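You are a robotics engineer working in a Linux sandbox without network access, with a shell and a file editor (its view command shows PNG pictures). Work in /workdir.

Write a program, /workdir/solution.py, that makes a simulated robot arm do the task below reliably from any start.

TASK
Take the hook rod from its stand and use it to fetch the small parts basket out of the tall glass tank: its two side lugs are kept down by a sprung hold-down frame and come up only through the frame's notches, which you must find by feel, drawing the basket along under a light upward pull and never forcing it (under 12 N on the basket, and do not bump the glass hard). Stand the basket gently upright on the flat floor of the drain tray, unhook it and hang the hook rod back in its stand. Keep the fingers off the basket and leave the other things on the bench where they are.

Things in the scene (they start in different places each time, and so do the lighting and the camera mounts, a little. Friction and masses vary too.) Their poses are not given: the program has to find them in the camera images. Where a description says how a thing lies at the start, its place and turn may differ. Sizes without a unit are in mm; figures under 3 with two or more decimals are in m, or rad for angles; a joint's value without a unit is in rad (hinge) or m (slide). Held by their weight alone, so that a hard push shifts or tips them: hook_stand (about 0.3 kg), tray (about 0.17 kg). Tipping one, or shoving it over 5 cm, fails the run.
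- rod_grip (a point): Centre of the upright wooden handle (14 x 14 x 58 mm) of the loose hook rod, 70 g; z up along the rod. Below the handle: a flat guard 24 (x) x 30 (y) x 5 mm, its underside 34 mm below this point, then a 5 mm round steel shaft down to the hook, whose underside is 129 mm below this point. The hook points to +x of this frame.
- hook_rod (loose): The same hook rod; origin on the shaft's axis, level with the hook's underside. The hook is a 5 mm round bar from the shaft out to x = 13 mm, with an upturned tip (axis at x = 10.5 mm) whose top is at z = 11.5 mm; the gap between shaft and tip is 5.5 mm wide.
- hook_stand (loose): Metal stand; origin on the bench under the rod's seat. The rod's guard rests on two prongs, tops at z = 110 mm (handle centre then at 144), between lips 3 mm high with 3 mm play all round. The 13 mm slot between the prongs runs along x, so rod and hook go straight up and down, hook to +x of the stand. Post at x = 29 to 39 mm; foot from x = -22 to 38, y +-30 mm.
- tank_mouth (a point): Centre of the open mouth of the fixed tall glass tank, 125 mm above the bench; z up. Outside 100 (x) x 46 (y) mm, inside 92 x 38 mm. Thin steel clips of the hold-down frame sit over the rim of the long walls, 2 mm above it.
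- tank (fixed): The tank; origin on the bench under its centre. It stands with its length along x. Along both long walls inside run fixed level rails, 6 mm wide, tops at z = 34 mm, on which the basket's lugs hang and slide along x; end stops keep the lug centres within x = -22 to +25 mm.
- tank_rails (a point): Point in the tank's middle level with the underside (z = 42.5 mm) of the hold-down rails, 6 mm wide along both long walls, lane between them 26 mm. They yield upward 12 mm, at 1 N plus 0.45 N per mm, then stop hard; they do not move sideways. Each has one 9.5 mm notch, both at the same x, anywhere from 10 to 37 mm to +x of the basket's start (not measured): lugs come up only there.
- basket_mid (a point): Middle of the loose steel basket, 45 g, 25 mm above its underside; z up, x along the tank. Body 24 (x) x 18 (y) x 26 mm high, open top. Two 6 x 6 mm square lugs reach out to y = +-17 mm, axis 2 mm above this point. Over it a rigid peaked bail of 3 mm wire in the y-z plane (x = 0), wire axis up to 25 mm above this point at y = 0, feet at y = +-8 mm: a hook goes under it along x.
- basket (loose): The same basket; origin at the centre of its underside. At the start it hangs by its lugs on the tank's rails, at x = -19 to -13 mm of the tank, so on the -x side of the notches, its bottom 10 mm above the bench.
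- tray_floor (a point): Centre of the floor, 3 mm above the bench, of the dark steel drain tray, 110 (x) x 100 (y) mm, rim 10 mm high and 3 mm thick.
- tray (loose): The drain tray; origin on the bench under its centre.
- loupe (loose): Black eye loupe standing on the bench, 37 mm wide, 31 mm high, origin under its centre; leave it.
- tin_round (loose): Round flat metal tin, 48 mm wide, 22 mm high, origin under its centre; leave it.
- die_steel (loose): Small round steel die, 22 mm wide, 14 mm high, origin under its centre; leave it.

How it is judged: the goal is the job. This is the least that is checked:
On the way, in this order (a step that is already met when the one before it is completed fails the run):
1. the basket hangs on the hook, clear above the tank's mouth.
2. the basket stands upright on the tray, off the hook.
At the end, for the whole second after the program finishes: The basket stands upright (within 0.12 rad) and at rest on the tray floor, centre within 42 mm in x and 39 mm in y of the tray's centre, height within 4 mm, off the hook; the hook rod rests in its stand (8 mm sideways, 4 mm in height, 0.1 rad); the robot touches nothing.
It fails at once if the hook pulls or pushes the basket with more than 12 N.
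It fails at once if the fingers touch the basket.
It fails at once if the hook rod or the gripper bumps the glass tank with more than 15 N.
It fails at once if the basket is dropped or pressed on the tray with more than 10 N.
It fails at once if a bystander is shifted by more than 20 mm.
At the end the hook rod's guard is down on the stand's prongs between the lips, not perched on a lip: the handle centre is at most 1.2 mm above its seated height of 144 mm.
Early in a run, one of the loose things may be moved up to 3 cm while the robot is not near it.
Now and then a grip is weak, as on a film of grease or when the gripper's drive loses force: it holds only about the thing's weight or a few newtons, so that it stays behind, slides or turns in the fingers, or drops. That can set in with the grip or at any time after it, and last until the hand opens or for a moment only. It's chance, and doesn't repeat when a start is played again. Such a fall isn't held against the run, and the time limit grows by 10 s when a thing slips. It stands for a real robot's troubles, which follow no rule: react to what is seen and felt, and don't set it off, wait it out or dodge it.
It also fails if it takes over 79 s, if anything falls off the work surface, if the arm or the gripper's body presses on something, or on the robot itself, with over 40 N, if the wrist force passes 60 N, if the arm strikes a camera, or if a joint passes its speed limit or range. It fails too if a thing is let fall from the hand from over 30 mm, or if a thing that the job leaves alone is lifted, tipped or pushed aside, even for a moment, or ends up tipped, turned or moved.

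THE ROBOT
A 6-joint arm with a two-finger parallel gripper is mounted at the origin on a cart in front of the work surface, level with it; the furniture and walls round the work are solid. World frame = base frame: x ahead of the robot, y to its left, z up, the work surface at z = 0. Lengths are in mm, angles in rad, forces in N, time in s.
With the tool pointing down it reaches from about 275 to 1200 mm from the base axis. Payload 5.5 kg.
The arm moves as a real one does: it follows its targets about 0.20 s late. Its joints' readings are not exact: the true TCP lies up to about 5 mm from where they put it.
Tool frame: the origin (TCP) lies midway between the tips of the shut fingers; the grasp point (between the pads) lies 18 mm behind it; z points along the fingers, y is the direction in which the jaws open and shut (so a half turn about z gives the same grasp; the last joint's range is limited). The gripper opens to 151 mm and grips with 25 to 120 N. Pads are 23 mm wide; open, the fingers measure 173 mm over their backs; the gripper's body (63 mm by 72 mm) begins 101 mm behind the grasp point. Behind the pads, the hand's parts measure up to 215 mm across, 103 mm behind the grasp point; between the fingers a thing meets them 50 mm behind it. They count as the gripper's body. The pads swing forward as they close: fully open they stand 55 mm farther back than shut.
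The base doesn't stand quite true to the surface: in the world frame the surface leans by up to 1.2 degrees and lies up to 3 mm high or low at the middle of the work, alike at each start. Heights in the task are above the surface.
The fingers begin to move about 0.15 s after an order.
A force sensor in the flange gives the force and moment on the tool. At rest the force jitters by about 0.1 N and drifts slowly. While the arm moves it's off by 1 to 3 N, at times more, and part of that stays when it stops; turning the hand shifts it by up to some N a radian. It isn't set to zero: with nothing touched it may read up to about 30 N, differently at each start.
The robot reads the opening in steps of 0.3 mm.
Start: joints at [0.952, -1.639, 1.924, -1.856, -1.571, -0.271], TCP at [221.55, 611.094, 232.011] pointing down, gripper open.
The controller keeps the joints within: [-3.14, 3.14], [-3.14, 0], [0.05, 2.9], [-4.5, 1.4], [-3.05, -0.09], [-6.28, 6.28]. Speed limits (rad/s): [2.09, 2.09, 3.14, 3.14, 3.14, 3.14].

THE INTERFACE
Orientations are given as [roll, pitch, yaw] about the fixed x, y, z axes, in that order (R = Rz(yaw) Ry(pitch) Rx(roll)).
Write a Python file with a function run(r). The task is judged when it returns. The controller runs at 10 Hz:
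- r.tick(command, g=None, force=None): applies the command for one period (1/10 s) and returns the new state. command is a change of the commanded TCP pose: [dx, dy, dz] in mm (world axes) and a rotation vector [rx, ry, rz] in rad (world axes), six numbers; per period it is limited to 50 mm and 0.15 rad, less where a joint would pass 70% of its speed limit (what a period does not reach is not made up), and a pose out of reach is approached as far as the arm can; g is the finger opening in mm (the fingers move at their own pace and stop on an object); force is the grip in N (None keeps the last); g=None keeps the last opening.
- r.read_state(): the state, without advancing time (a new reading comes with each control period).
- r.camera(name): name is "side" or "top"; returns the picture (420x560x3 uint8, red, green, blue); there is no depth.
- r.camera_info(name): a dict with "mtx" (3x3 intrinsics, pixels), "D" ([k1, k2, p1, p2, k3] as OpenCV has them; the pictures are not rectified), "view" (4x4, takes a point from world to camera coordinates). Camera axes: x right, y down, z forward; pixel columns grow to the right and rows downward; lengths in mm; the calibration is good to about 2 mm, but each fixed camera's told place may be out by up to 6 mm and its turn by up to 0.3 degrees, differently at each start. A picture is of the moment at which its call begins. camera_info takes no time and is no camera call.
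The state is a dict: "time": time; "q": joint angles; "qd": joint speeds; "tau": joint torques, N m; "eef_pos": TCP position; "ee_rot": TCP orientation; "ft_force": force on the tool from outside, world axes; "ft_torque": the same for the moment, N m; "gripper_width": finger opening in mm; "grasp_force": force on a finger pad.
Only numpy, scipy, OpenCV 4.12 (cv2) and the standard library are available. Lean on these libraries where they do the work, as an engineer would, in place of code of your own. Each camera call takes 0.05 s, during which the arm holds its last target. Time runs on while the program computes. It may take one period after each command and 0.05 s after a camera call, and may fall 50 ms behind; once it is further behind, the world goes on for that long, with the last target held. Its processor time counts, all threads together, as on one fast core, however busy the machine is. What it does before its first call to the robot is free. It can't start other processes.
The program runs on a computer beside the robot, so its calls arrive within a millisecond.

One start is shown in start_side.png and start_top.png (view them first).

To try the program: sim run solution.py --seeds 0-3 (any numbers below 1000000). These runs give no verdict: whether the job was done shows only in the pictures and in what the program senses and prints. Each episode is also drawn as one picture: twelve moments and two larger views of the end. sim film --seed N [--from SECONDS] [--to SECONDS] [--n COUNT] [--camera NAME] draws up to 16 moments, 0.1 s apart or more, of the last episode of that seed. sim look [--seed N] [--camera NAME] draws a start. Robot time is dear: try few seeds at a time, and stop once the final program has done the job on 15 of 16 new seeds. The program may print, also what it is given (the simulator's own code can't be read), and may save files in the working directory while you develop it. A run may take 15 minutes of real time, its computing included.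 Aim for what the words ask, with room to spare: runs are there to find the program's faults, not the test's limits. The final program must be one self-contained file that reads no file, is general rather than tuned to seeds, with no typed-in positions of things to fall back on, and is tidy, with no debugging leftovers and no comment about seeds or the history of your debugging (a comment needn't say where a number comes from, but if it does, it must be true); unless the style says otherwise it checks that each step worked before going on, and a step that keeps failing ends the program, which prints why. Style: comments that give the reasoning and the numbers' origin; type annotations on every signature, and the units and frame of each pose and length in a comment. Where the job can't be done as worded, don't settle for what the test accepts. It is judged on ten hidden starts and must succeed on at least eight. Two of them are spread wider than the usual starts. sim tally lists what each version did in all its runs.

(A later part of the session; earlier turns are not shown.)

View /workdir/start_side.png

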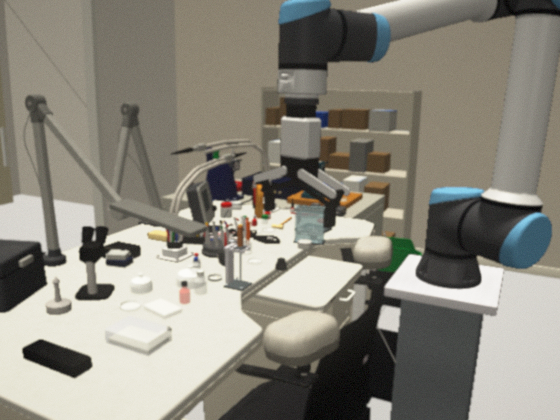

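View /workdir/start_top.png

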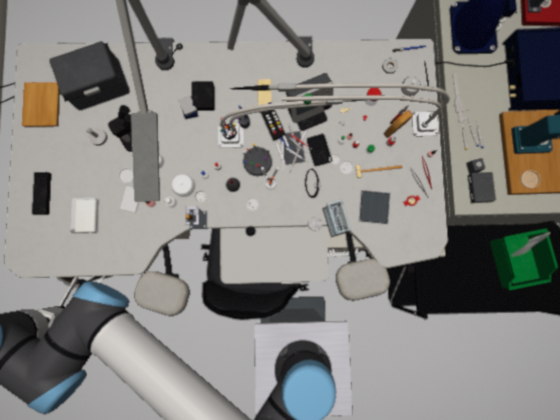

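```bash
cd /workdir; cat > ex1.py <<'E'
import numpy as np, cv2, pickle, time, os
from scipy.spatial.transform import Rotation as Ro
def run(r):
    log=[];shots=[]
    s=r.read_state(); P=s['eef_pos'].copy(); R=Ro.from_euler('xyz',s['ee_rot'])
    def tick(c,g=None):
        s=r.tick(c,g); log.append(dict(s,cmd=P.copy())); return s
    def move(p,Rn,T,g=None,w=5):
        nonlocal P,R
        p=np.array(p,float);n=int(T*10);p0=P.copy();rv=(Rn*R.inv()).as_rotvec();u0=0
        for i in range(1,n+1):
            t=i/n;u=t*t*(3-2*t);P=p0+(p-p0)*u
            tick(list((p-p0)*(u-u0))+list(rv*(u-u0)),g);u0=u
        R=Rn
        for i in range(w): tick([0]*6,g)
    def shot():
        shots.append(dict(s=r.read_state(),top=r.camera('top'),side=r.camera('side')))
    D=lambda y:Ro.from_euler('xyz',[np.pi,0,y])
    shot()
    move([480,300,230],D(np.pi/2),2);shot()
    move([480,300,230],D(np.pi/2),.1,40,15);shot()
    move([480,300,230],D(np.pi/2),.1,0,10);shot()
    move([480,300,230],Ro.from_euler('y',-.6)*D(np.pi/2),1);shot()
    move([480,300,230],Ro.from_euler('x',-.6)*D(np.pi/2),1.3);shot()
    move([480,150,230],D(np.pi/2),1.3,60);shot()
    move([480,150,230],D(np.pi/2),.1,150,10);shot()
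    for v in (2,5,10,20):
        for ax in (0,1,2):
          for sg in (1,-1):
            for i in range(8):
                c=[0]*6;c[ax]=sg*v/10;P=P+c[:3];tick(c)
            for i in range(4): tick([0]*6)
    pickle.dump(dict(log=log,shots=shots,info={c:r.camera_info(c) for c in('top','side')}),open('/workdir/d/ex1.pkl','wb'))
E
sim run ex1.py --seeds 0; cat > v3.py <<'E'
import pickle,cv2,numpy as np
d=pickle.load(open('d/ex1.pkl','rb'))
for c,(x0,y0,x1,y1) in (('top',(110,140,310,320)),('side',(160,110,360,290))):
    ims=[cv2.resize(s[c][y0:y1,x0:x1,::-1],None,fx=2.5,fy=2.5,interpolation=cv2.INTER_CUBIC) for s in d['shots']]
    cv2.imwrite(f'd/{c}.png',np.vstack([np.hstack(ims[:4]),np.hstack(ims[4:8])]))
np.set_printoptions(precision=2,suppress=True,linewidth=200)
f0=d['log'][0]['ft_force'];t0=d['log'][0]['ft_torque']
for s in d['log'][:60]+d['log'][125:]: print('%.2f'%s['time'],s['eef_pos'],s['eef_pos']-s['cmd'],s['ft_force']-f0,(s['ft_torque']-t0)*100,'%.1f'%s['gripper_width'])
E
python3 v3.py > o.txt; head -230 o.txt; python3 -c "import matplotlib"
```

View /workdir/d/top.png

View /workdir/d/side.png

```text
seed 0: ran (42.3 s)
  peaks (forces smoothed over 0.04 s; joint_speed as a share of its limit): {'wrist_N': 1.3, 'joint_speed': 0.36}
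seed 0 drawn, picture: /workdir/pics/film_23_0.png
1 run
0.20 [221.65 611.02 232.04] [-1.77  2.2   0.06] [0. 0. 0.] [0. 0. 0.] 150.9
0.30 [222.52 609.91 231.99] [-6.26  7.54  0.05] [-0.44 -0.03  0.37] [4.45 6.78 0.57] 150.9
0.40 [225.5  606.35 231.97] [-11.75  14.17   0.1 ] [-0.78  0.59  0.69] [7.65 6.   1.09] 150.9
0.50 [231.26 599.55 231.94] [-17.17  20.83   0.15] [-0.42  0.61  0.37] [7.24 6.03 0.91] 150.9
0.60 [239.85 589.36 231.91] [-22.08  26.89   0.22] [-1.12  0.38  0.1 ] [ 6.38  5.52 -0.42] 150.9
0.70 [251.06 576.05 231.84] [-26.32  32.16   0.27] [-1.42  0.48  0.12] [7.91 6.05 1.68] 150.9
0.80 [264.58 560.02 231.76] [-29.79  36.59   0.33] [-1.13  0.77 -0.58] [ 5.32  2.81 -0.43] 150.9
0.90 [280.   541.72 231.69] [-32.52  40.14   0.39] [-1.16 -0.16 -0.2 ] [5.29 1.93 0.65] 150.9
1.00 [296.98 521.61 231.57] [-34.48  42.82   0.43] [-0.52  0.65 -0.74] [4.23 1.62 1.46] 150.9
1.10 [315.04 500.11 231.52] [-35.73  44.57   0.52] [-0.58  0.31 -0.32] [2.51 0.54 0.5 ] 150.9
1.20 [333.75 477.66 231.28] [-36.34  45.38   0.43] [ 0.35  1.31 -0.5 ] [ 2.4  -0.67 -0.89] 150.9
1.30 [352.84 454.8  231.11] [-36.19  45.3    0.41] [-2.34 -0.04 -0.21] [-0.1  -0.31 -0.19] 150.9
1.40 [371.86 431.92 230.95] [-35.32  44.27   0.39] [-0.94  1.81 -0.44] [ 1.49 -2.91  0.54] 150.9
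1.50 [390.43 409.52 230.79] [-33.75  42.33   0.36] [-0.63  1.29  0.04] [ 1.4  -4.46  0.64] 150.9
1.60 [408.17 388.06 230.62] [-31.45  39.46   0.3 ] [-0.96  1.04  0.32] [-0.99 -5.42 -0.81] 150.9
1.70 [424.71 367.98 230.47] [-28.41  35.63   0.26] [-1.25 -0.25 -0.03] [-4.63 -5.29  2.3 ] 150.9
1.80 [439.67 349.74 230.33] [-24.63  30.84   0.21] [-1.85  0.   -0.32] [-5.51 -7.79  0.99] 150.9
1.90 [452.67 333.86 230.23] [-20.09  25.15   0.18] [-0.68 -0.83  0.06] [-6.57 -9.23  2.05] 150.9
2.00 [463.33 320.76 230.16] [-14.79  18.5    0.14] [-1.32 -0.66  0.1 ] [-5.9  -9.55  1.48] 150.9
2.10 [471.25 310.97 230.08] [-8.75 10.97  0.08] [-1.54 -0.65  0.47] [-9.17 -9.79  0.81] 150.9
2.20 [476.17 304.86 230.01] [-3.83  4.86  0.01] [-2.12 -0.56  0.19] [-6.62 -7.7  -0.36] 150.9
2.30 [478.52 301.88 229.99] [-1.48  1.88 -0.01] [-2.03  0.42  0.35] [-0.27 -4.66  1.77] 150.9
2.40 [479.46 300.71 230.01] [-0.54  0.71  0.01] [-1.93  0.08 -0.4 ] [ 2.33 -1.89 -0.57] 150.9
2.50 [479.79 300.27 229.99] [-0.21  0.27 -0.01] [-1.99 -0.05 -0.13] [ 3.13 -0.71  0.92] 150.9
2.60 [479.93 300.12 230.03] [-0.07  0.12  0.03] [-1.88  0.   -0.09] [ 4.18 -1.12  0.98] 150.9
2.80 [479.99 300.03 230.02] [-0.01  0.03  0.02] [-1.67 -0.01 -0.21] [ 5.57 -1.53  0.51] 150.9
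2.90 [480.   300.03 230.02] [-0.    0.03  0.02] [-1.65 -0.1  -0.16] [5.05 1.17 1.84] 146.5
3.00 [480.   300.02 230.01] [0.   0.02 0.01] [-1.75 -0.24 -0.17] [ 4.18 -0.53  0.15] 134.3
3.10 [479.99 300.01 230.  ] [-0.01  0.01 -0.  ] [-1.73  0.14 -0.15] [ 3.73 -0.68  1.48] 118.6
3.20 [479.99 300.01 230.02] [-0.01  0.01  0.02] [-1.81 -0.03 -0.13] [5.62 0.63 0.03] 99.8
3.30 [480.01 300.01 230.01] [0.01 0.01 0.01] [-1.69  0.07 -0.45] [ 5.95 -1.82  1.91] 80.4
3.40 [480.   300.02 230.03] [-0.    0.02  0.03] [-1.71  0.04 -0.28] [ 5.05 -1.81  0.8 ] 64.5
3.50 [480.01 300.02 230.02] [0.01 0.02 0.02] [-1.67  0.13 -0.25] [ 4.51 -2.02  0.32] 48.5
3.60 [480.01 299.99 230.02] [ 0.01 -0.01  0.02] [-1.9   0.07 -0.17] [ 4.1  -1.78  1.53] 40.1
3.70 [480. 300. 230.] [ 0. -0.  0.] [-1.82  0.08 -0.17] [ 4.16 -1.34  0.44] 40.1
3.80 [480.   300.02 230.  ] [-0.    0.02 -0.  ] [-1.79  0.04 -0.22] [ 4.3  -0.08  1.54] 40.1
3.90 [480.02 300.02 230.02] [0.02 0.02 0.02] [-1.75 -0.15 -0.25] [ 5.26 -1.92  1.17] 40.1
4.00 [479.99 300.01 230.  ] [-0.01  0.01  0.  ] [-1.95  0.14 -0.23] [ 6.5  -0.45 -0.29] 40.1
4.10 [480.01 300.02 230.02] [0.01 0.02 0.02] [-1.86 -0.1  -0.18] [ 4.85 -1.84 -0.58] 40.1
4.20 [479.99 300.03 230.02] [-0.01  0.03  0.02] [-1.83  0.09 -0.07] [ 4.13 -0.63  0.83] 40.1
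4.30 [480.   300.01 230.02] [0.   0.01 0.02] [-1.78  0.07 -0.07] [ 4.87 -0.94  0.87] 40.1
4.50 [480.02 300.01 230.02] [0.02 0.01 0.02] [-1.67  0.04 -0.05] [ 5.45 -3.09  0.69] 40.1
4.60 [480.01 300.02 230.02] [0.01 0.02 0.02] [-1.67  0.16 -0.25] [ 3.9  -1.18  0.57] 33.8
4.70 [480.01 300.   229.99] [ 0.01  0.   -0.01] [-1.87  0.19 -0.19] [ 3.85 -0.87 -0.1 ] 17.8
4.80 [480.   300.02 230.01] [0.   0.02 0.01] [-1.69  0.11 -0.27] [ 4.64 -1.72  1.27] 1.6
4.90 [480.01 300.01 230.  ] [ 0.01  0.01 -0.  ] [-1.74  0.13 -0.23] [ 3.48 -1.12  1.02] 0.0
5.00 [480.01 300.02 230.01] [0.01 0.02 0.01] [-1.88  0.12 -0.05] [ 4.25 -1.46  1.21] -0.0
5.10 [480.02 300.01 230.03] [0.02 0.01 0.03] [-1.8  -0.03 -0.22] [ 3.69 -1.31  0.51] -0.0
5.20 [479.99 300.01 230.  ] [-0.01  0.01 -0.  ] [-1.95  0.06 -0.31] [ 4.5  -1.09  1.51] 0.0
5.30 [480.   300.02 230.02] [0.   0.02 0.02] [-1.74  0.15 -0.27] [ 5.19 -0.76  1.17] 0.0
5.40 [480.   300.02 230.02] [-0.    0.02  0.02] [-1.89  0.14 -0.25] [ 5.41 -0.65  0.47] 0.0
5.50 [479.99 300.02 230.01] [-0.01  0.02  0.01] [-1.95 -0.   -0.31] [ 4.08 -0.7   0.42] 0.0
5.70 [480.   300.06 230.  ] [-0.    0.06 -0.  ] [-1.62  0.08 -0.15] [ 4.46 -4.38  0.8 ] 0.0
5.80 [480.14 300.01 230.  ] [0.14 0.01 0.  ] [-0.96  0.12 -0.09] [ 4.87 -9.54  1.35] -0.0
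5.90 [480.27 299.97 229.88] [ 0.27 -0.03 -0.12] [-0.87 -0.78  0.65] [4.61 0.15 3.95] 0.0
6.00 [480.49 299.99 229.77] [ 0.49 -0.01 -0.23] [-0.17  0.62  0.64] [ 7.72 20.13  4.09] -0.0
6.10 [480.62 300.05 229.53] [ 0.62  0.05 -0.47] [-0.81  0.59  0.52] [ 7.37 50.68 10.24] -0.0
6.20 [480.82 300.14 229.26] [ 0.82  0.14 -0.74] [-1.18 -0.29  0.69] [ 7.11 86.1  13.63] -0.0
6.30 [481.01 300.23 229.02] [ 1.01  0.23 -0.98] [-2.25 -0.81  0.29] [  8.31 125.51  18.48] -0.0
6.40 [481.12 300.32 228.89] [ 1.12  0.32 -1.11] [-1.87 -0.26 -0.49] [  7.96 162.9   22.66] -0.0
13.40 [481.59 150.01 230.01] [-0.01  0.01  0.01] [-1.76 -0.01  0.27] [ 2.41 -0.4   0.27] 149.9
13.50 [481.6  150.01 230.03] [0.2  0.01 0.03] [-1.67 -0.    0.22] [ 4.64 -0.91  0.88] 149.9
13.60 [481.51 150.01 230.01] [0.31 0.01 0.01] [-1.78 -0.1   0.22] [ 3.18 -1.33  1.46] 149.9
13.70 [481.35 150.   230.  ] [0.35 0.   0.  ] [-1.59 -0.13  0.16] [ 2.7  -1.19  0.13] 149.9
13.80 [481.2  150.01 230.03] [0.4  0.01 0.03] [-1.71 -0.25  0.28] [ 3.59 -1.65  0.33] 149.9
13.90 [480.98 150.   229.99] [ 0.38  0.   -0.01] [-1.77 -0.01  0.37] [4.7  0.11 0.92] 149.9
14.00 [480.79 150.01 230.01] [0.39 0.01 0.01] [-1.68  0.21  0.4 ] [ 5.3  -0.25  1.38] 149.9
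14.10 [480.6  150.02 230.01] [0.4  0.02 0.01] [-1.91  0.18  0.52] [ 4.72 -0.72 -0.22] 149.9
14.20 [480.4  150.02 230.01] [0.4  0.02 0.01] [-1.65  0.14  0.21] [ 3.77 -0.24  0.7 ] 149.9
14.30 [480.21 150.01 230.02] [0.21 0.01 0.02] [-1.73  0.17  0.29] [ 4.51 -0.08  0.27] 149.9
14.40 [480.08 150.02 230.02] [0.08 0.02 0.02] [-1.62 -0.12  0.12] [ 4.15 -0.68  0.82] 149.9
14.50 [480.04 150.   230.01] [0.04 0.   0.01] [-1.77  0.08  0.25] [ 3.44 -0.7  -0.16] 149.9
14.60 [480.   150.02 230.01] [0.   0.02 0.01] [-1.7   0.11  0.37] [ 2.61 -1.21  1.7 ] 149.9
14.70 [480.01 150.04 230.02] [ 0.01 -0.16  0.02] [-1.7  -0.24  0.37] [ 3.84  0.04 -0.32] 149.9
14.80 [480.   150.14 230.01] [-0.   -0.26  0.01] [-1.79 -0.26  0.14] [ 3.34 -0.02  1.27] 149.9
14.90 [480.02 150.26 230.03] [ 0.02 -0.34  0.03] [-1.88 -0.28  0.21] [ 3.03 -0.96  0.76] 149.9
15.00 [480.   150.44 230.01] [-0.   -0.36  0.01] [-1.84 -0.23  0.09] [ 2.44 -1.32  0.56] 149.9
15.10 [480.01 150.63 230.01] [ 0.01 -0.37  0.01] [-1.68 -0.    0.37] [ 3.25 -1.62 -0.1 ] 149.9
15.20 [479.99 150.85 229.99] [-0.01 -0.35 -0.01] [-1.99 -0.48  0.33] [ 2.6  -0.49  0.9 ] 149.9
15.30 [479.99 151.02 230.01] [-0.01 -0.38  0.01] [-1.73 -0.44  0.22] [ 2.52 -0.56  1.27] 149.9
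15.40 [480.   151.22 230.01] [ 0.   -0.38  0.01] [-1.86 -0.44  0.22] [2.97 0.12 1.03] 149.9
15.50 [479.99 151.42 230.01] [-0.01 -0.18  0.01] [-1.78 -0.61  0.14] [ 2.9  -1.77  1.61] 149.9
15.60 [479.99 151.54 229.99] [-0.01 -0.06 -0.01] [-1.85 -0.84  0.25] [ 2.73 -0.62  0.86] 149.9
15.70 [480.  151.6 230. ] [-0. -0. -0.] [-1.8  -0.49  0.15] [ 2.51 -1.13  1.58] 149.9
15.80 [479.99 151.61 230.  ] [-0.01  0.01  0.  ] [-1.75 -0.42  0.03] [ 2.32  0.65 -0.96] 149.9
15.90 [480.   151.61 230.  ] [ 0.    0.21 -0.  ] [-1.63 -0.47  0.05] [ 3.13 -1.17  2.47] 149.9
16.00 [480.02 151.49 230.02] [0.02 0.29 0.02] [-1.58 -0.34  0.16] [ 3.2  -0.38  0.68] 149.9
16.10 [480.02 151.38 230.03] [0.02 0.38 0.03] [-1.42 -0.26  0.22] [ 3.32 -1.06  0.71] 149.9
16.20 [480.   151.19 230.  ] [-0.    0.39 -0.  ] [-1.67 -0.44 -0.09] [ 2.17 -0.3  -0.14] 149.9
16.30 [480.   150.99 230.01] [-0.    0.39  0.01] [-1.64 -0.45  0.  ] [ 3.45 -1.77  1.1 ] 149.9
16.40 [480.   150.81 230.01] [0.   0.41 0.01] [-2.16 -0.39  0.18] [3.64 0.31 0.85] 149.9
16.50 [480.   150.62 230.01] [0.   0.42 0.01] [-1.67 -0.08 -0.01] [ 3.47 -0.1   1.2 ] 149.9
16.60 [480.   150.41 230.01] [-0.    0.41  0.01] [-1.7  -0.16  0.25] [ 3.94 -0.59  0.25] 149.9
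16.70 [479.99 150.22 230.02] [-0.01  0.22  0.02] [-1.84 -0.   -0.03] [ 4.12 -0.58 -0.06] 149.9
16.80 [480.01 150.09 230.02] [0.01 0.09 0.02] [-1.67  0.02  0.1 ] [3.1  0.12 1.19] 149.9
16.90 [480.   150.05 230.01] [-0.    0.05  0.01] [-1.57  0.1   0.02] [ 3.17 -1.6   0.49] 149.9
17.00 [480.   150.03 230.02] [-0.    0.03  0.02] [-1.7  -0.09  0.04] [ 3.61 -1.87  1.8 ] 149.9
17.10 [479.99 150.02 230.03] [-0.01  0.02 -0.17] [-1.58  0.09  0.04] [ 2.57 -0.9   0.92] 149.9
17.20 [480.   150.02 230.09] [ 0.    0.02 -0.31] [-1.63 -0.23 -0.03] [3.74 0.4  0.9 ] 149.9
17.30 [480.   150.02 230.26] [ 0.    0.02 -0.34] [-1.89 -0.26 -0.16] [ 3.36 -0.96  1.2 ] 149.9
17.40 [480.   150.02 230.46] [ 0.    0.02 -0.34] [-1.94 -0.34 -0.07] [ 2.46 -0.79  1.01] 149.9
17.50 [479.99 150.01 230.61] [-0.01  0.01 -0.39] [-1.92 -0.56 -0.22] [ 0.58 -0.7  -0.62] 149.9
17.60 [479.99 150.02 230.82] [-0.01  0.02 -0.38] [-1.91 -0.56 -0.68] [ 2.68 -0.96  1.03] 149.9
17.70 [480.   150.02 231.02] [ 0.    0.02 -0.38] [-2.03 -0.39 -0.5 ] [2.44 0.53 1.84] 149.9
17.80 [480.01 150.01 231.22] [ 0.01  0.01 -0.38] [-2.   -0.04 -0.3 ] [ 2.76 -0.62  1.17] 149.9
17.90 [479.99 150.02 231.4 ] [-0.01  0.02 -0.2 ] [-1.99 -0.   -0.38] [ 4.03 -0.55 -0.23] 149.9
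18.00 [480.02 150.02 231.55] [ 0.02  0.02 -0.05] [-1.81 -0.02 -0.18] [ 4.01 -0.89  1.25] 149.9
18.10 [480.   150.01 231.57] [-0.    0.01 -0.03] [-1.72 -0.26 -0.31] [ 3.15 -0.63  1.16] 149.9
18.20 [479.99 150.02 231.59] [-0.01  0.02 -0.01] [-1.78 -0.11 -0.36] [2.74 0.22 0.37] 149.9
18.30 [479.98 150.04 231.57] [-0.02  0.04  0.17] [-1.51 -0.27 -0.21] [ 3.55 -0.97  1.07] 149.9
18.40 [480.01 150.01 231.53] [0.01 0.01 0.33] [-1.64 -0.21 -0.21] [ 2.98 -1.17  0.59] 149.9
18.50 [480.01 150.01 231.37] [0.01 0.01 0.37] [-1.84 -0.47  0.01] [2.8  1.04 1.63] 149.9
18.60 [480.01 150.02 231.21] [0.01 0.02 0.41] [-1.96 -0.2   0.18] [ 2.48 -0.06  1.  ] 149.9
18.70 [480.01 150.02 231.  ] [0.01 0.02 0.4 ] [-1.62 -0.26 -0.1 ] [ 2.22 -0.72  1.66] 149.9
18.80 [480.01 150.01 230.84] [0.01 0.01 0.44] [-1.86 -0.04 -0.23] [3.46 1.18 0.13] 149.9
18.90 [480.   150.02 230.61] [0.   0.02 0.41] [-1.61 -0.3  -0.14] [ 2.6  -1.3   1.48] 149.9
19.00 [480.02 150.02 230.42] [0.02 0.02 0.42] [-1.74 -0.68  0.  ] [ 2.12 -2.09  2.32] 149.9
19.10 [479.99 150.02 230.2 ] [-0.01  0.02  0.2 ] [-1.4  -0.4   0.03] [ 2.58 -1.87  1.81] 149.9
19.20 [480.   150.02 230.1 ] [-0.    0.02  0.1 ] [-1.49 -0.36  0.16] [ 2.64 -1.43  0.75] 149.9
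19.30 [480.01 150.01 230.04] [0.01 0.01 0.04] [-1.72 -0.23  0.06] [ 3.75 -0.06  0.51] 149.9
19.40 [480.   150.01 230.04] [0.   0.01 0.04] [-1.72 -0.44 -0.05] [ 4.46 -0.85  0.7 ] 149.9
19.50 [480.   150.02 230.  ] [-0.5   0.02 -0.  ] [-1.7  -0.22  0.01] [ 4.66 -1.07 -0.1 ] 149.9
19.60 [480.23 150.04 230.02] [-0.77  0.04  0.02] [-1.35  0.02  0.03] [ 3.21 -1.2   0.3 ] 149.9
19.70 [480.58 150.04 230.  ] [-0.92  0.04 -0.  ] [-1.55 -0.14 -0.  ] [ 4.06 -0.36  1.47] 149.9
19.80 [481.04 150.03 230.  ] [-0.96  0.03 -0.  ] [-1.74  0.19  0.31] [3.27 0.75 1.62] 149.9
19.90 [481.53 150.03 230.01] [-0.97  0.03  0.01] [-2.11 -0.12  0.2 ] [ 1.98 -0.99  0.57] 149.9
20.00 [482.03 150.01 230.01] [-0.97  0.01  0.01] [-1.73  0.06  0.32] [ 3.73 -0.54  0.84] 149.9
20.10 [482.52 150.03 230.02] [-0.98  0.03  0.02] [-1.85 -0.06  0.34] [ 4.71 -0.18 -0.33] 149.9
20.20 [483.03 150.01 230.03] [-0.97  0.01  0.03] [-1.76 -0.09  0.39] [ 4.18 -1.35  1.51] 149.9
20.30 [483.49 150.03 230.  ] [-0.51  0.03  0.  ] [-1.9  -0.05  0.33] [ 5.62 -0.35  0.38] 149.9
20.40 [483.79 150.02 230.01] [-0.21  0.02  0.01] [-2.01 -0.33  0.19] [ 2.98 -0.78  1.94] 149.9
20.50 [483.93 150.02 230.01] [-0.07  0.02  0.01] [-1.59 -0.31  0.09] [ 3.13 -0.39  1.97] 149.9
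20.60 [483.97 150.   230.01] [-0.03  0.    0.01] [-1.57 -0.35  0.15] [ 1.97 -0.63 -0.45] 149.9
20.70 [483.96 150.02 230.01] [0.46 0.02 0.01] [-1.57 -0.2  -0.02] [ 3.57 -1.91  0.18] 149.9
20.80 [483.78 150.   230.01] [0.78 0.   0.01] [-1.66 -0.32  0.23] [ 2.91 -1.75  0.76] 149.9
20.90 [483.4  150.02 230.02] [0.9  0.02 0.02] [-1.73 -0.29 -0.05] [ 3.99 -1.15  0.44] 149.9
21.00 [482.96 150.   230.02] [ 0.96 -0.    0.02] [-1.98 -0.28  0.24] [ 3.37 -1.51 -0.3 ] 149.9
21.10 [482.46 150.02 230.  ] [0.96 0.02 0.  ] [-1.67 -0.11  0.33] [ 4.38 -0.96  0.59] 149.9
21.20 [481.98 150.01 230.01] [0.98 0.01 0.01] [-1.7  -0.08  0.49] [ 2.55 -0.13 -0.68] 149.9
21.30 [481.47 150.02 230.01] [0.97 0.02 0.01] [-1.79  0.35  0.15] [ 2.86 -1.01  0.51] 149.9
21.40 [480.98 150.01 230.01] [0.98 0.01 0.01] [-1.5   0.29  0.45] [ 4.5  -0.81  1.27] 149.9
21.50 [480.49 150.   230.01] [0.49 0.   0.01] [-1.66  0.21  0.03] [4.21 0.45 1.46] 149.9
21.60 [480.21 150.02 230.03] [0.21 0.02 0.03] [-1.29  0.03  0.13] [ 4.75 -1.63 -0.72] 149.9
21.70 [480.07 150.02 230.01] [0.07 0.02 0.01] [-1.59  0.02 -0.18] [ 4.05 -1.65  1.36] 149.9
21.80 [480.02 150.02 230.01] [0.02 0.02 0.01] [-1.33  0.16 -0.06] [ 4.83 -2.63  0.5 ] 149.9
21.90 [479.99 150.06 230.01] [-0.01 -0.44  0.01] [-1.46  0.21 -0.04] [ 3.48 -2.32 -0.8 ] 149.9
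22.00 [480.   150.25 230.01] [-0.   -0.75  0.01] [-1.62  0.21  0.17] [ 3.17 -1.95  2.07] 149.9
22.10 [480.   150.61 230.01] [ 0.   -0.89  0.01] [-1.59 -0.03  0.36] [ 3.24 -0.75  1.21] 149.9
22.20 [480.01 151.07 230.01] [ 0.01 -0.93  0.01] [-1.5  -0.   -0.11] [ 3.22 -1.42  1.31] 149.9
22.30 [480.   151.53 230.01] [ 0.   -0.97  0.01] [-1.56  0.18  0.03] [ 3.8  -1.93  0.68] 149.9
22.40 [480.01 152.04 230.02] [ 0.01 -0.96  0.02] [-1.71  0.13  0.12] [ 4.11 -2.24 -0.35] 149.9
22.50 [480.   152.55 230.  ] [-0.   -0.95  0.  ] [-1.54 -0.07  0.12] [ 3.81 -1.48  0.84] 149.9
22.60 [480.   153.04 230.  ] [ 0.   -0.96  0.  ] [-1.82 -0.14  0.19] [ 3.81 -1.17  1.36] 149.9
22.70 [480.01 153.52 230.03] [ 0.01 -0.48  0.03] [-1.57 -0.23 -0.13] [ 2.89 -1.99  0.72] 149.9
22.80 [479.99 153.81 230.01] [-0.01 -0.19  0.01] [-1.46 -0.13 -0.14] [ 4.12 -1.43  0.15] 149.9
22.90 [479.99 153.93 230.  ] [-0.01 -0.07  0.  ] [-1.49 -0.17  0.04] [ 4.41 -1.35  0.27] 149.9
23.00 [480.01 153.98 230.02] [ 0.01 -0.02  0.02] [-1.49 -0.31  0.07] [ 2.92 -2.23  1.78] 149.9
23.10 [480.   153.97 230.  ] [-0.    0.47  0.  ] [-1.56 -0.13  0.06] [ 2.77 -1.02  2.1 ] 149.9
23.20 [480.   153.77 230.01] [0.   0.77 0.01] [-1.89 -0.05  0.09] [ 4.58 -1.31  0.7 ] 149.9
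23.30 [479.99 153.42 230.  ] [-0.01  0.92 -0.  ] [-1.62  0.01  0.18] [ 3.96 -1.47  0.96] 149.9
23.40 [480.   152.97 230.01] [0.   0.97 0.01] [-1.65 -0.07  0.19] [ 3.59 -2.36  0.78] 149.9
23.50 [480.   152.49 230.01] [0.   0.99 0.01] [-1.66  0.25  0.04] [ 3.63 -0.07 -0.09] 149.9
23.60 [479.98 152.   229.99] [-0.02  1.   -0.01] [-1.36 -0.1   0.09] [ 2.63 -0.71  1.31] 149.9
23.70 [480.  151.5 230. ] [-0.  1.  0.] [-2.03 -0.3   0.46] [ 2.92 -0.58  0.18] 149.9
23.80 [480.01 151.   230.03] [0.01 1.   0.03] [-1.58 -0.1   0.08] [ 3.12 -0.08  0.98] 149.9
23.90 [479.99 150.5  230.  ] [-0.01  0.5  -0.  ] [-1.61 -0.04 -0.04] [ 2.9  -1.51  1.94] 149.9
24.00 [479.99 150.22 230.  ] [-0.01  0.22  0.  ] [-1.95 -0.14 -0.19] [ 3.77 -0.64  0.79] 149.9
24.10 [480.   150.09 230.01] [0.   0.09 0.01] [-1.61 -0.09 -0.26] [ 3.77 -1.45 -0.09] 149.9
24.20 [480.   150.04 230.01] [-0.    0.04  0.01] [-1.47 -0.07 -0.16] [ 3.44 -1.69  0.94] 149.9
24.30 [479.98 150.03 230.01] [-0.02  0.03 -0.49] [-1.44 -0.19 -0.3 ] [ 2.58 -0.69  0.59] 149.9
24.40 [479.99 150.05 230.23] [-0.01  0.05 -0.77] [-1.58 -0.21 -0.14] [ 3.8  -1.15  2.21] 149.9
24.50 [479.98 150.03 230.59] [-0.02  0.03 -0.91] [-1.86 -0.31 -0.16] [ 3.92 -0.95  1.55] 149.9
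24.60 [480.   150.03 231.07] [ 0.    0.03 -0.93] [-1.68  0.23  0.15] [ 3.41 -0.79 -0.46] 149.9
24.70 [480.   150.01 231.54] [-0.    0.01 -0.96] [-2.16  0.2  -0.14] [ 4.51 -0.19  1.31] 149.9
24.80 [480.   150.01 232.04] [-0.    0.01 -0.96] [-2.11  0.53  0.07] [ 4.58 -0.34  0.79] 149.9
24.90 [480.01 150.01 232.55] [ 0.01  0.01 -0.95] [-2.04  0.09 -0.12] [ 3.34 -0.24  0.92] 149.9
25.00 [480.   150.02 233.03] [-0.    0.02 -0.97] [-2.   -0.12 -0.17] [ 3.08 -1.07 -0.34] 149.9
25.10 [480.   150.02 233.52] [-0.    0.02 -0.48] [-1.95 -0.14 -0.24] [ 4.06 -0.64  0.61] 149.9
25.20 [480.   150.02 233.82] [ 0.    0.02 -0.18] [-1.73 -0.05 -0.24] [ 4.56 -2.16  0.29] 149.9
25.30 [480.01 150.03 233.93] [ 0.01  0.03 -0.07] [-1.77 -0.13 -0.28] [ 4.46 -1.02  0.05] 149.9
25.40 [480.   150.02 233.98] [-0.    0.02 -0.02] [-1.74 -0.2  -0.33] [ 3.18 -1.81  1.11] 149.9
25.50 [480.01 150.02 233.99] [0.01 0.02 0.49] [-1.78  0.1  -0.3 ] [ 3.78 -1.6   1.  ] 149.9
25.60 [480.01 150.02 233.78] [0.01 0.02 0.78] [-1.66 -0.36 -0.25] [ 4.79 -1.39  1.49] 149.9
25.70 [480.01 150.01 233.44] [0.01 0.01 0.94] [-1.91 -0.3   0.26] [2.87 0.11 0.41] 149.9
25.80 [480.01 150.01 232.97] [0.01 0.01 0.97] [-2.05 -0.2   0.16] [ 3.7  -0.57 -0.06] 149.9
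25.90 [480.   150.03 232.46] [0.   0.03 0.96] [-1.85  0.01  0.25] [ 3.73 -1.32 -0.49] 149.9
26.00 [480.01 150.   231.99] [0.01 0.   0.99] [-1.73 -0.14  0.62] [ 4.05 -0.98  0.02] 149.9
26.10 [480.01 150.01 231.48] [0.01 0.01 0.98] [-1.65 -0.26  0.95] [ 4.14 -0.11  0.  ] 149.9
26.20 [479.99 150.01 230.97] [-0.01  0.01  0.97] [-1.98 -0.51  0.18] [2.73 0.01 1.92] 149.9
26.30 [480.01 150.02 230.51] [0.01 0.02 0.51] [-1.69 -0.17 -0.11] [ 3.74 -0.94  1.51] 149.9
26.40 [480.   150.   230.21] [-0.    0.    0.21] [-1.89 -0.43  0.28] [ 2.17 -0.43  0.97] 149.9
26.50 [479.99 150.01 230.08] [-0.01  0.01  0.08] [-2.   -0.37  0.42] [ 2.14 -0.78  0.51] 149.9
26.60 [479.99 150.02 230.04] [-0.01  0.02  0.04] [-2.08 -0.51  0.23] [ 1.74 -0.43  2.1 ] 149.9
26.70 [480.04 150.03 230.03] [-0.96  0.03  0.03] [-2.06 -0.28  0.2 ] [2.89 2.32 0.63] 149.9
26.80 [480.44 150.04 230.02] [-1.56  0.04  0.02] [-2.06 -0.67  0.27] [2.49 0.68 1.88] 149.9
26.90 [481.2  150.06 230.03] [-1.8   0.06  0.03] [-2.26 -0.61  0.14] [2.11 0.3  0.84] 149.9
27.00 [482.1  150.02 230.01] [-1.9   0.02  0.01] [-2.33 -0.12  0.42] [ 3.32 -0.85 -0.02] 149.9
27.10 [483.07 150.03 230.01] [-1.93  0.03  0.01] [-1.41 -0.11 -0.06] [ 2.66 -1.81  0.81] 149.9
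27.20 [484.04 150.03 230.  ] [-1.96  0.03 -0.  ] [-2.2  -0.24  0.23] [3.54 1.55 1.01] 149.9
27.30 [485.05 150.02 230.  ] [-1.95  0.02 -0.  ] [-1.5  -0.18 -0.45] [ 3.23 -1.23  0.38] 149.9
27.40 [486.04 150.01 230.  ] [-1.96  0.01 -0.  ] [-1.68 -0.14  0.13] [ 5.07 -0.83  1.4 ] 149.9
27.50 [487.01 150.01 230.01] [-0.99  0.01  0.01] [-1.77  0.25  0.45] [ 4.39 -1.04  2.  ] 149.9
27.60 [487.62 150.01 230.03] [-0.38  0.01  0.03] [-2.04  0.04  0.4 ] [ 4.44 -0.67 -0.01] 149.9
27.70 [487.83 150.04 230.  ] [-0.17  0.04 -0.  ] [-2.07 -0.1   0.11] [ 3.72 -0.2   1.22] 149.9
27.80 [487.95 150.02 230.01] [-0.05  0.02  0.01] [-2.14 -0.01  0.22] [4.13 0.96 0.59] 149.9
27.90 [487.94 150.01 230.  ] [0.94 0.01 0.  ] [-2.17 -0.17  0.21] [ 4.03 -1.66  1.48] 149.9
28.00 [487.56 149.99 230.02] [ 1.56 -0.01  0.02] [-2.14 -0.11  0.28] [ 3.41 -0.09  2.97] 149.9
28.10 [486.82 149.98 230.03] [ 1.82 -0.02  0.03] [-1.61 -0.18  0.38] [ 2.74 -0.33  1.4 ] 149.9
28.20 [485.9  150.02 230.02] [1.9  0.02 0.02] [-1.98 -0.08 -0.23] [ 2.8  -2.02  0.13] 149.9
28.30 [484.92 150.01 230.  ] [1.92 0.01 0.  ] [-1.76  0.2   0.22] [ 3.3  -1.55  2.2 ] 149.9
28.40 [483.96 150.04 230.03] [1.96 0.04 0.03] [-1.43 -0.14  0.45] [ 4.01 -1.64  0.42] 149.9
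28.50 [482.94 150.02 230.  ] [ 1.94  0.02 -0.  ] [-1.54 -0.44  0.13] [ 3.74 -1.75  0.81] 149.9
28.60 [481.96 150.02 230.03] [1.96 0.02 0.03] [-1.01 -0.1  -0.27] [ 4.08 -3.69  1.35] 149.9
28.70 [480.98 150.01 230.01] [0.98 0.01 0.01] [-1.16  0.09  0.3 ] [ 4.87 -1.5   0.61] 149.9
28.80 [480.4  150.01 230.  ] [0.4  0.01 0.  ] [-1.2   0.14  0.23] [ 5.1  -2.2   0.41] 149.9
28.90 [480.17 150.02 230.02] [0.17 0.02 0.02] [-1.46  0.    0.23] [ 3.65 -1.11 -0.48] 149.9
29.00 [480.06 150.   230.  ] [0.06 0.   0.  ] [-1.15  0.09  0.25] [ 3.87 -1.42 -0.39] 149.9
29.10 [480.01 150.08 230.02] [ 0.01 -0.92  0.02] [-1.48  0.01  0.26] [ 3.82 -1.57  1.2 ] 149.9
29.20 [479.99 150.49 230.01] [-0.01 -1.51  0.01] [-1.43 -0.46  0.24] [ 2.57 -1.93  1.07] 149.9
29.30 [479.99 151.22 230.01] [-0.01 -1.78  0.01] [-1.58 -0.3   0.06] [ 2.31 -3.24  0.92] 149.9
29.40 [480.   152.12 230.02] [-0.   -1.88  0.02] [-1.75 -0.43  0.13] [ 2.27 -1.22  1.11] 149.9
29.50 [480.01 153.08 230.02] [ 0.01 -1.92  0.02] [-1.74  0.02  0.17] [ 2.15 -1.25  0.73] 149.9
29.60 [480.01 154.07 230.02] [ 0.01 -1.93  0.02] [-2.04 -0.24 -0.32] [ 1.38 -0.39  1.39] 149.9
29.70 [479.99 155.06 230.01] [-0.01 -1.94  0.01] [-1.22 -0.46 -0.55] [ 1.96 -2.42 -0.11] 149.9
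29.80 [480.   156.06 230.02] [ 0.   -1.94  0.02] [-1.79  0.02  0.19] [ 4.28 -1.37  1.37] 149.9
29.90 [480.01 157.02 230.03] [ 0.01 -0.98  0.03] [-1.71  0.13 -0.22] [ 6.26 -0.84  1.12] 149.9
30.00 [480.   157.61 230.01] [-0.   -0.39  0.01] [-1.76 -0.16 -0.02] [ 4.13 -1.45  0.35] 149.9
30.10 [479.99 157.85 230.  ] [-0.01 -0.15  0.  ] [-1.67 -0.51  0.42] [ 3.4  -0.94  0.97] 149.9
30.20 [480.01 157.94 230.02] [ 0.01 -0.06  0.02] [-1.62 -0.37  0.17] [ 2.15 -0.29 -0.05] 149.9
30.30 [480.01 157.94 230.03] [0.01 0.94 0.03] [-1.52 -0.32  0.2 ] [ 3.87 -2.53  1.45] 149.9
Traceback (most recent call last):
  File "<string>", line 1, in <module>
    import matplotlib
ModuleNotFoundError: No module named 'matplotlib'
```

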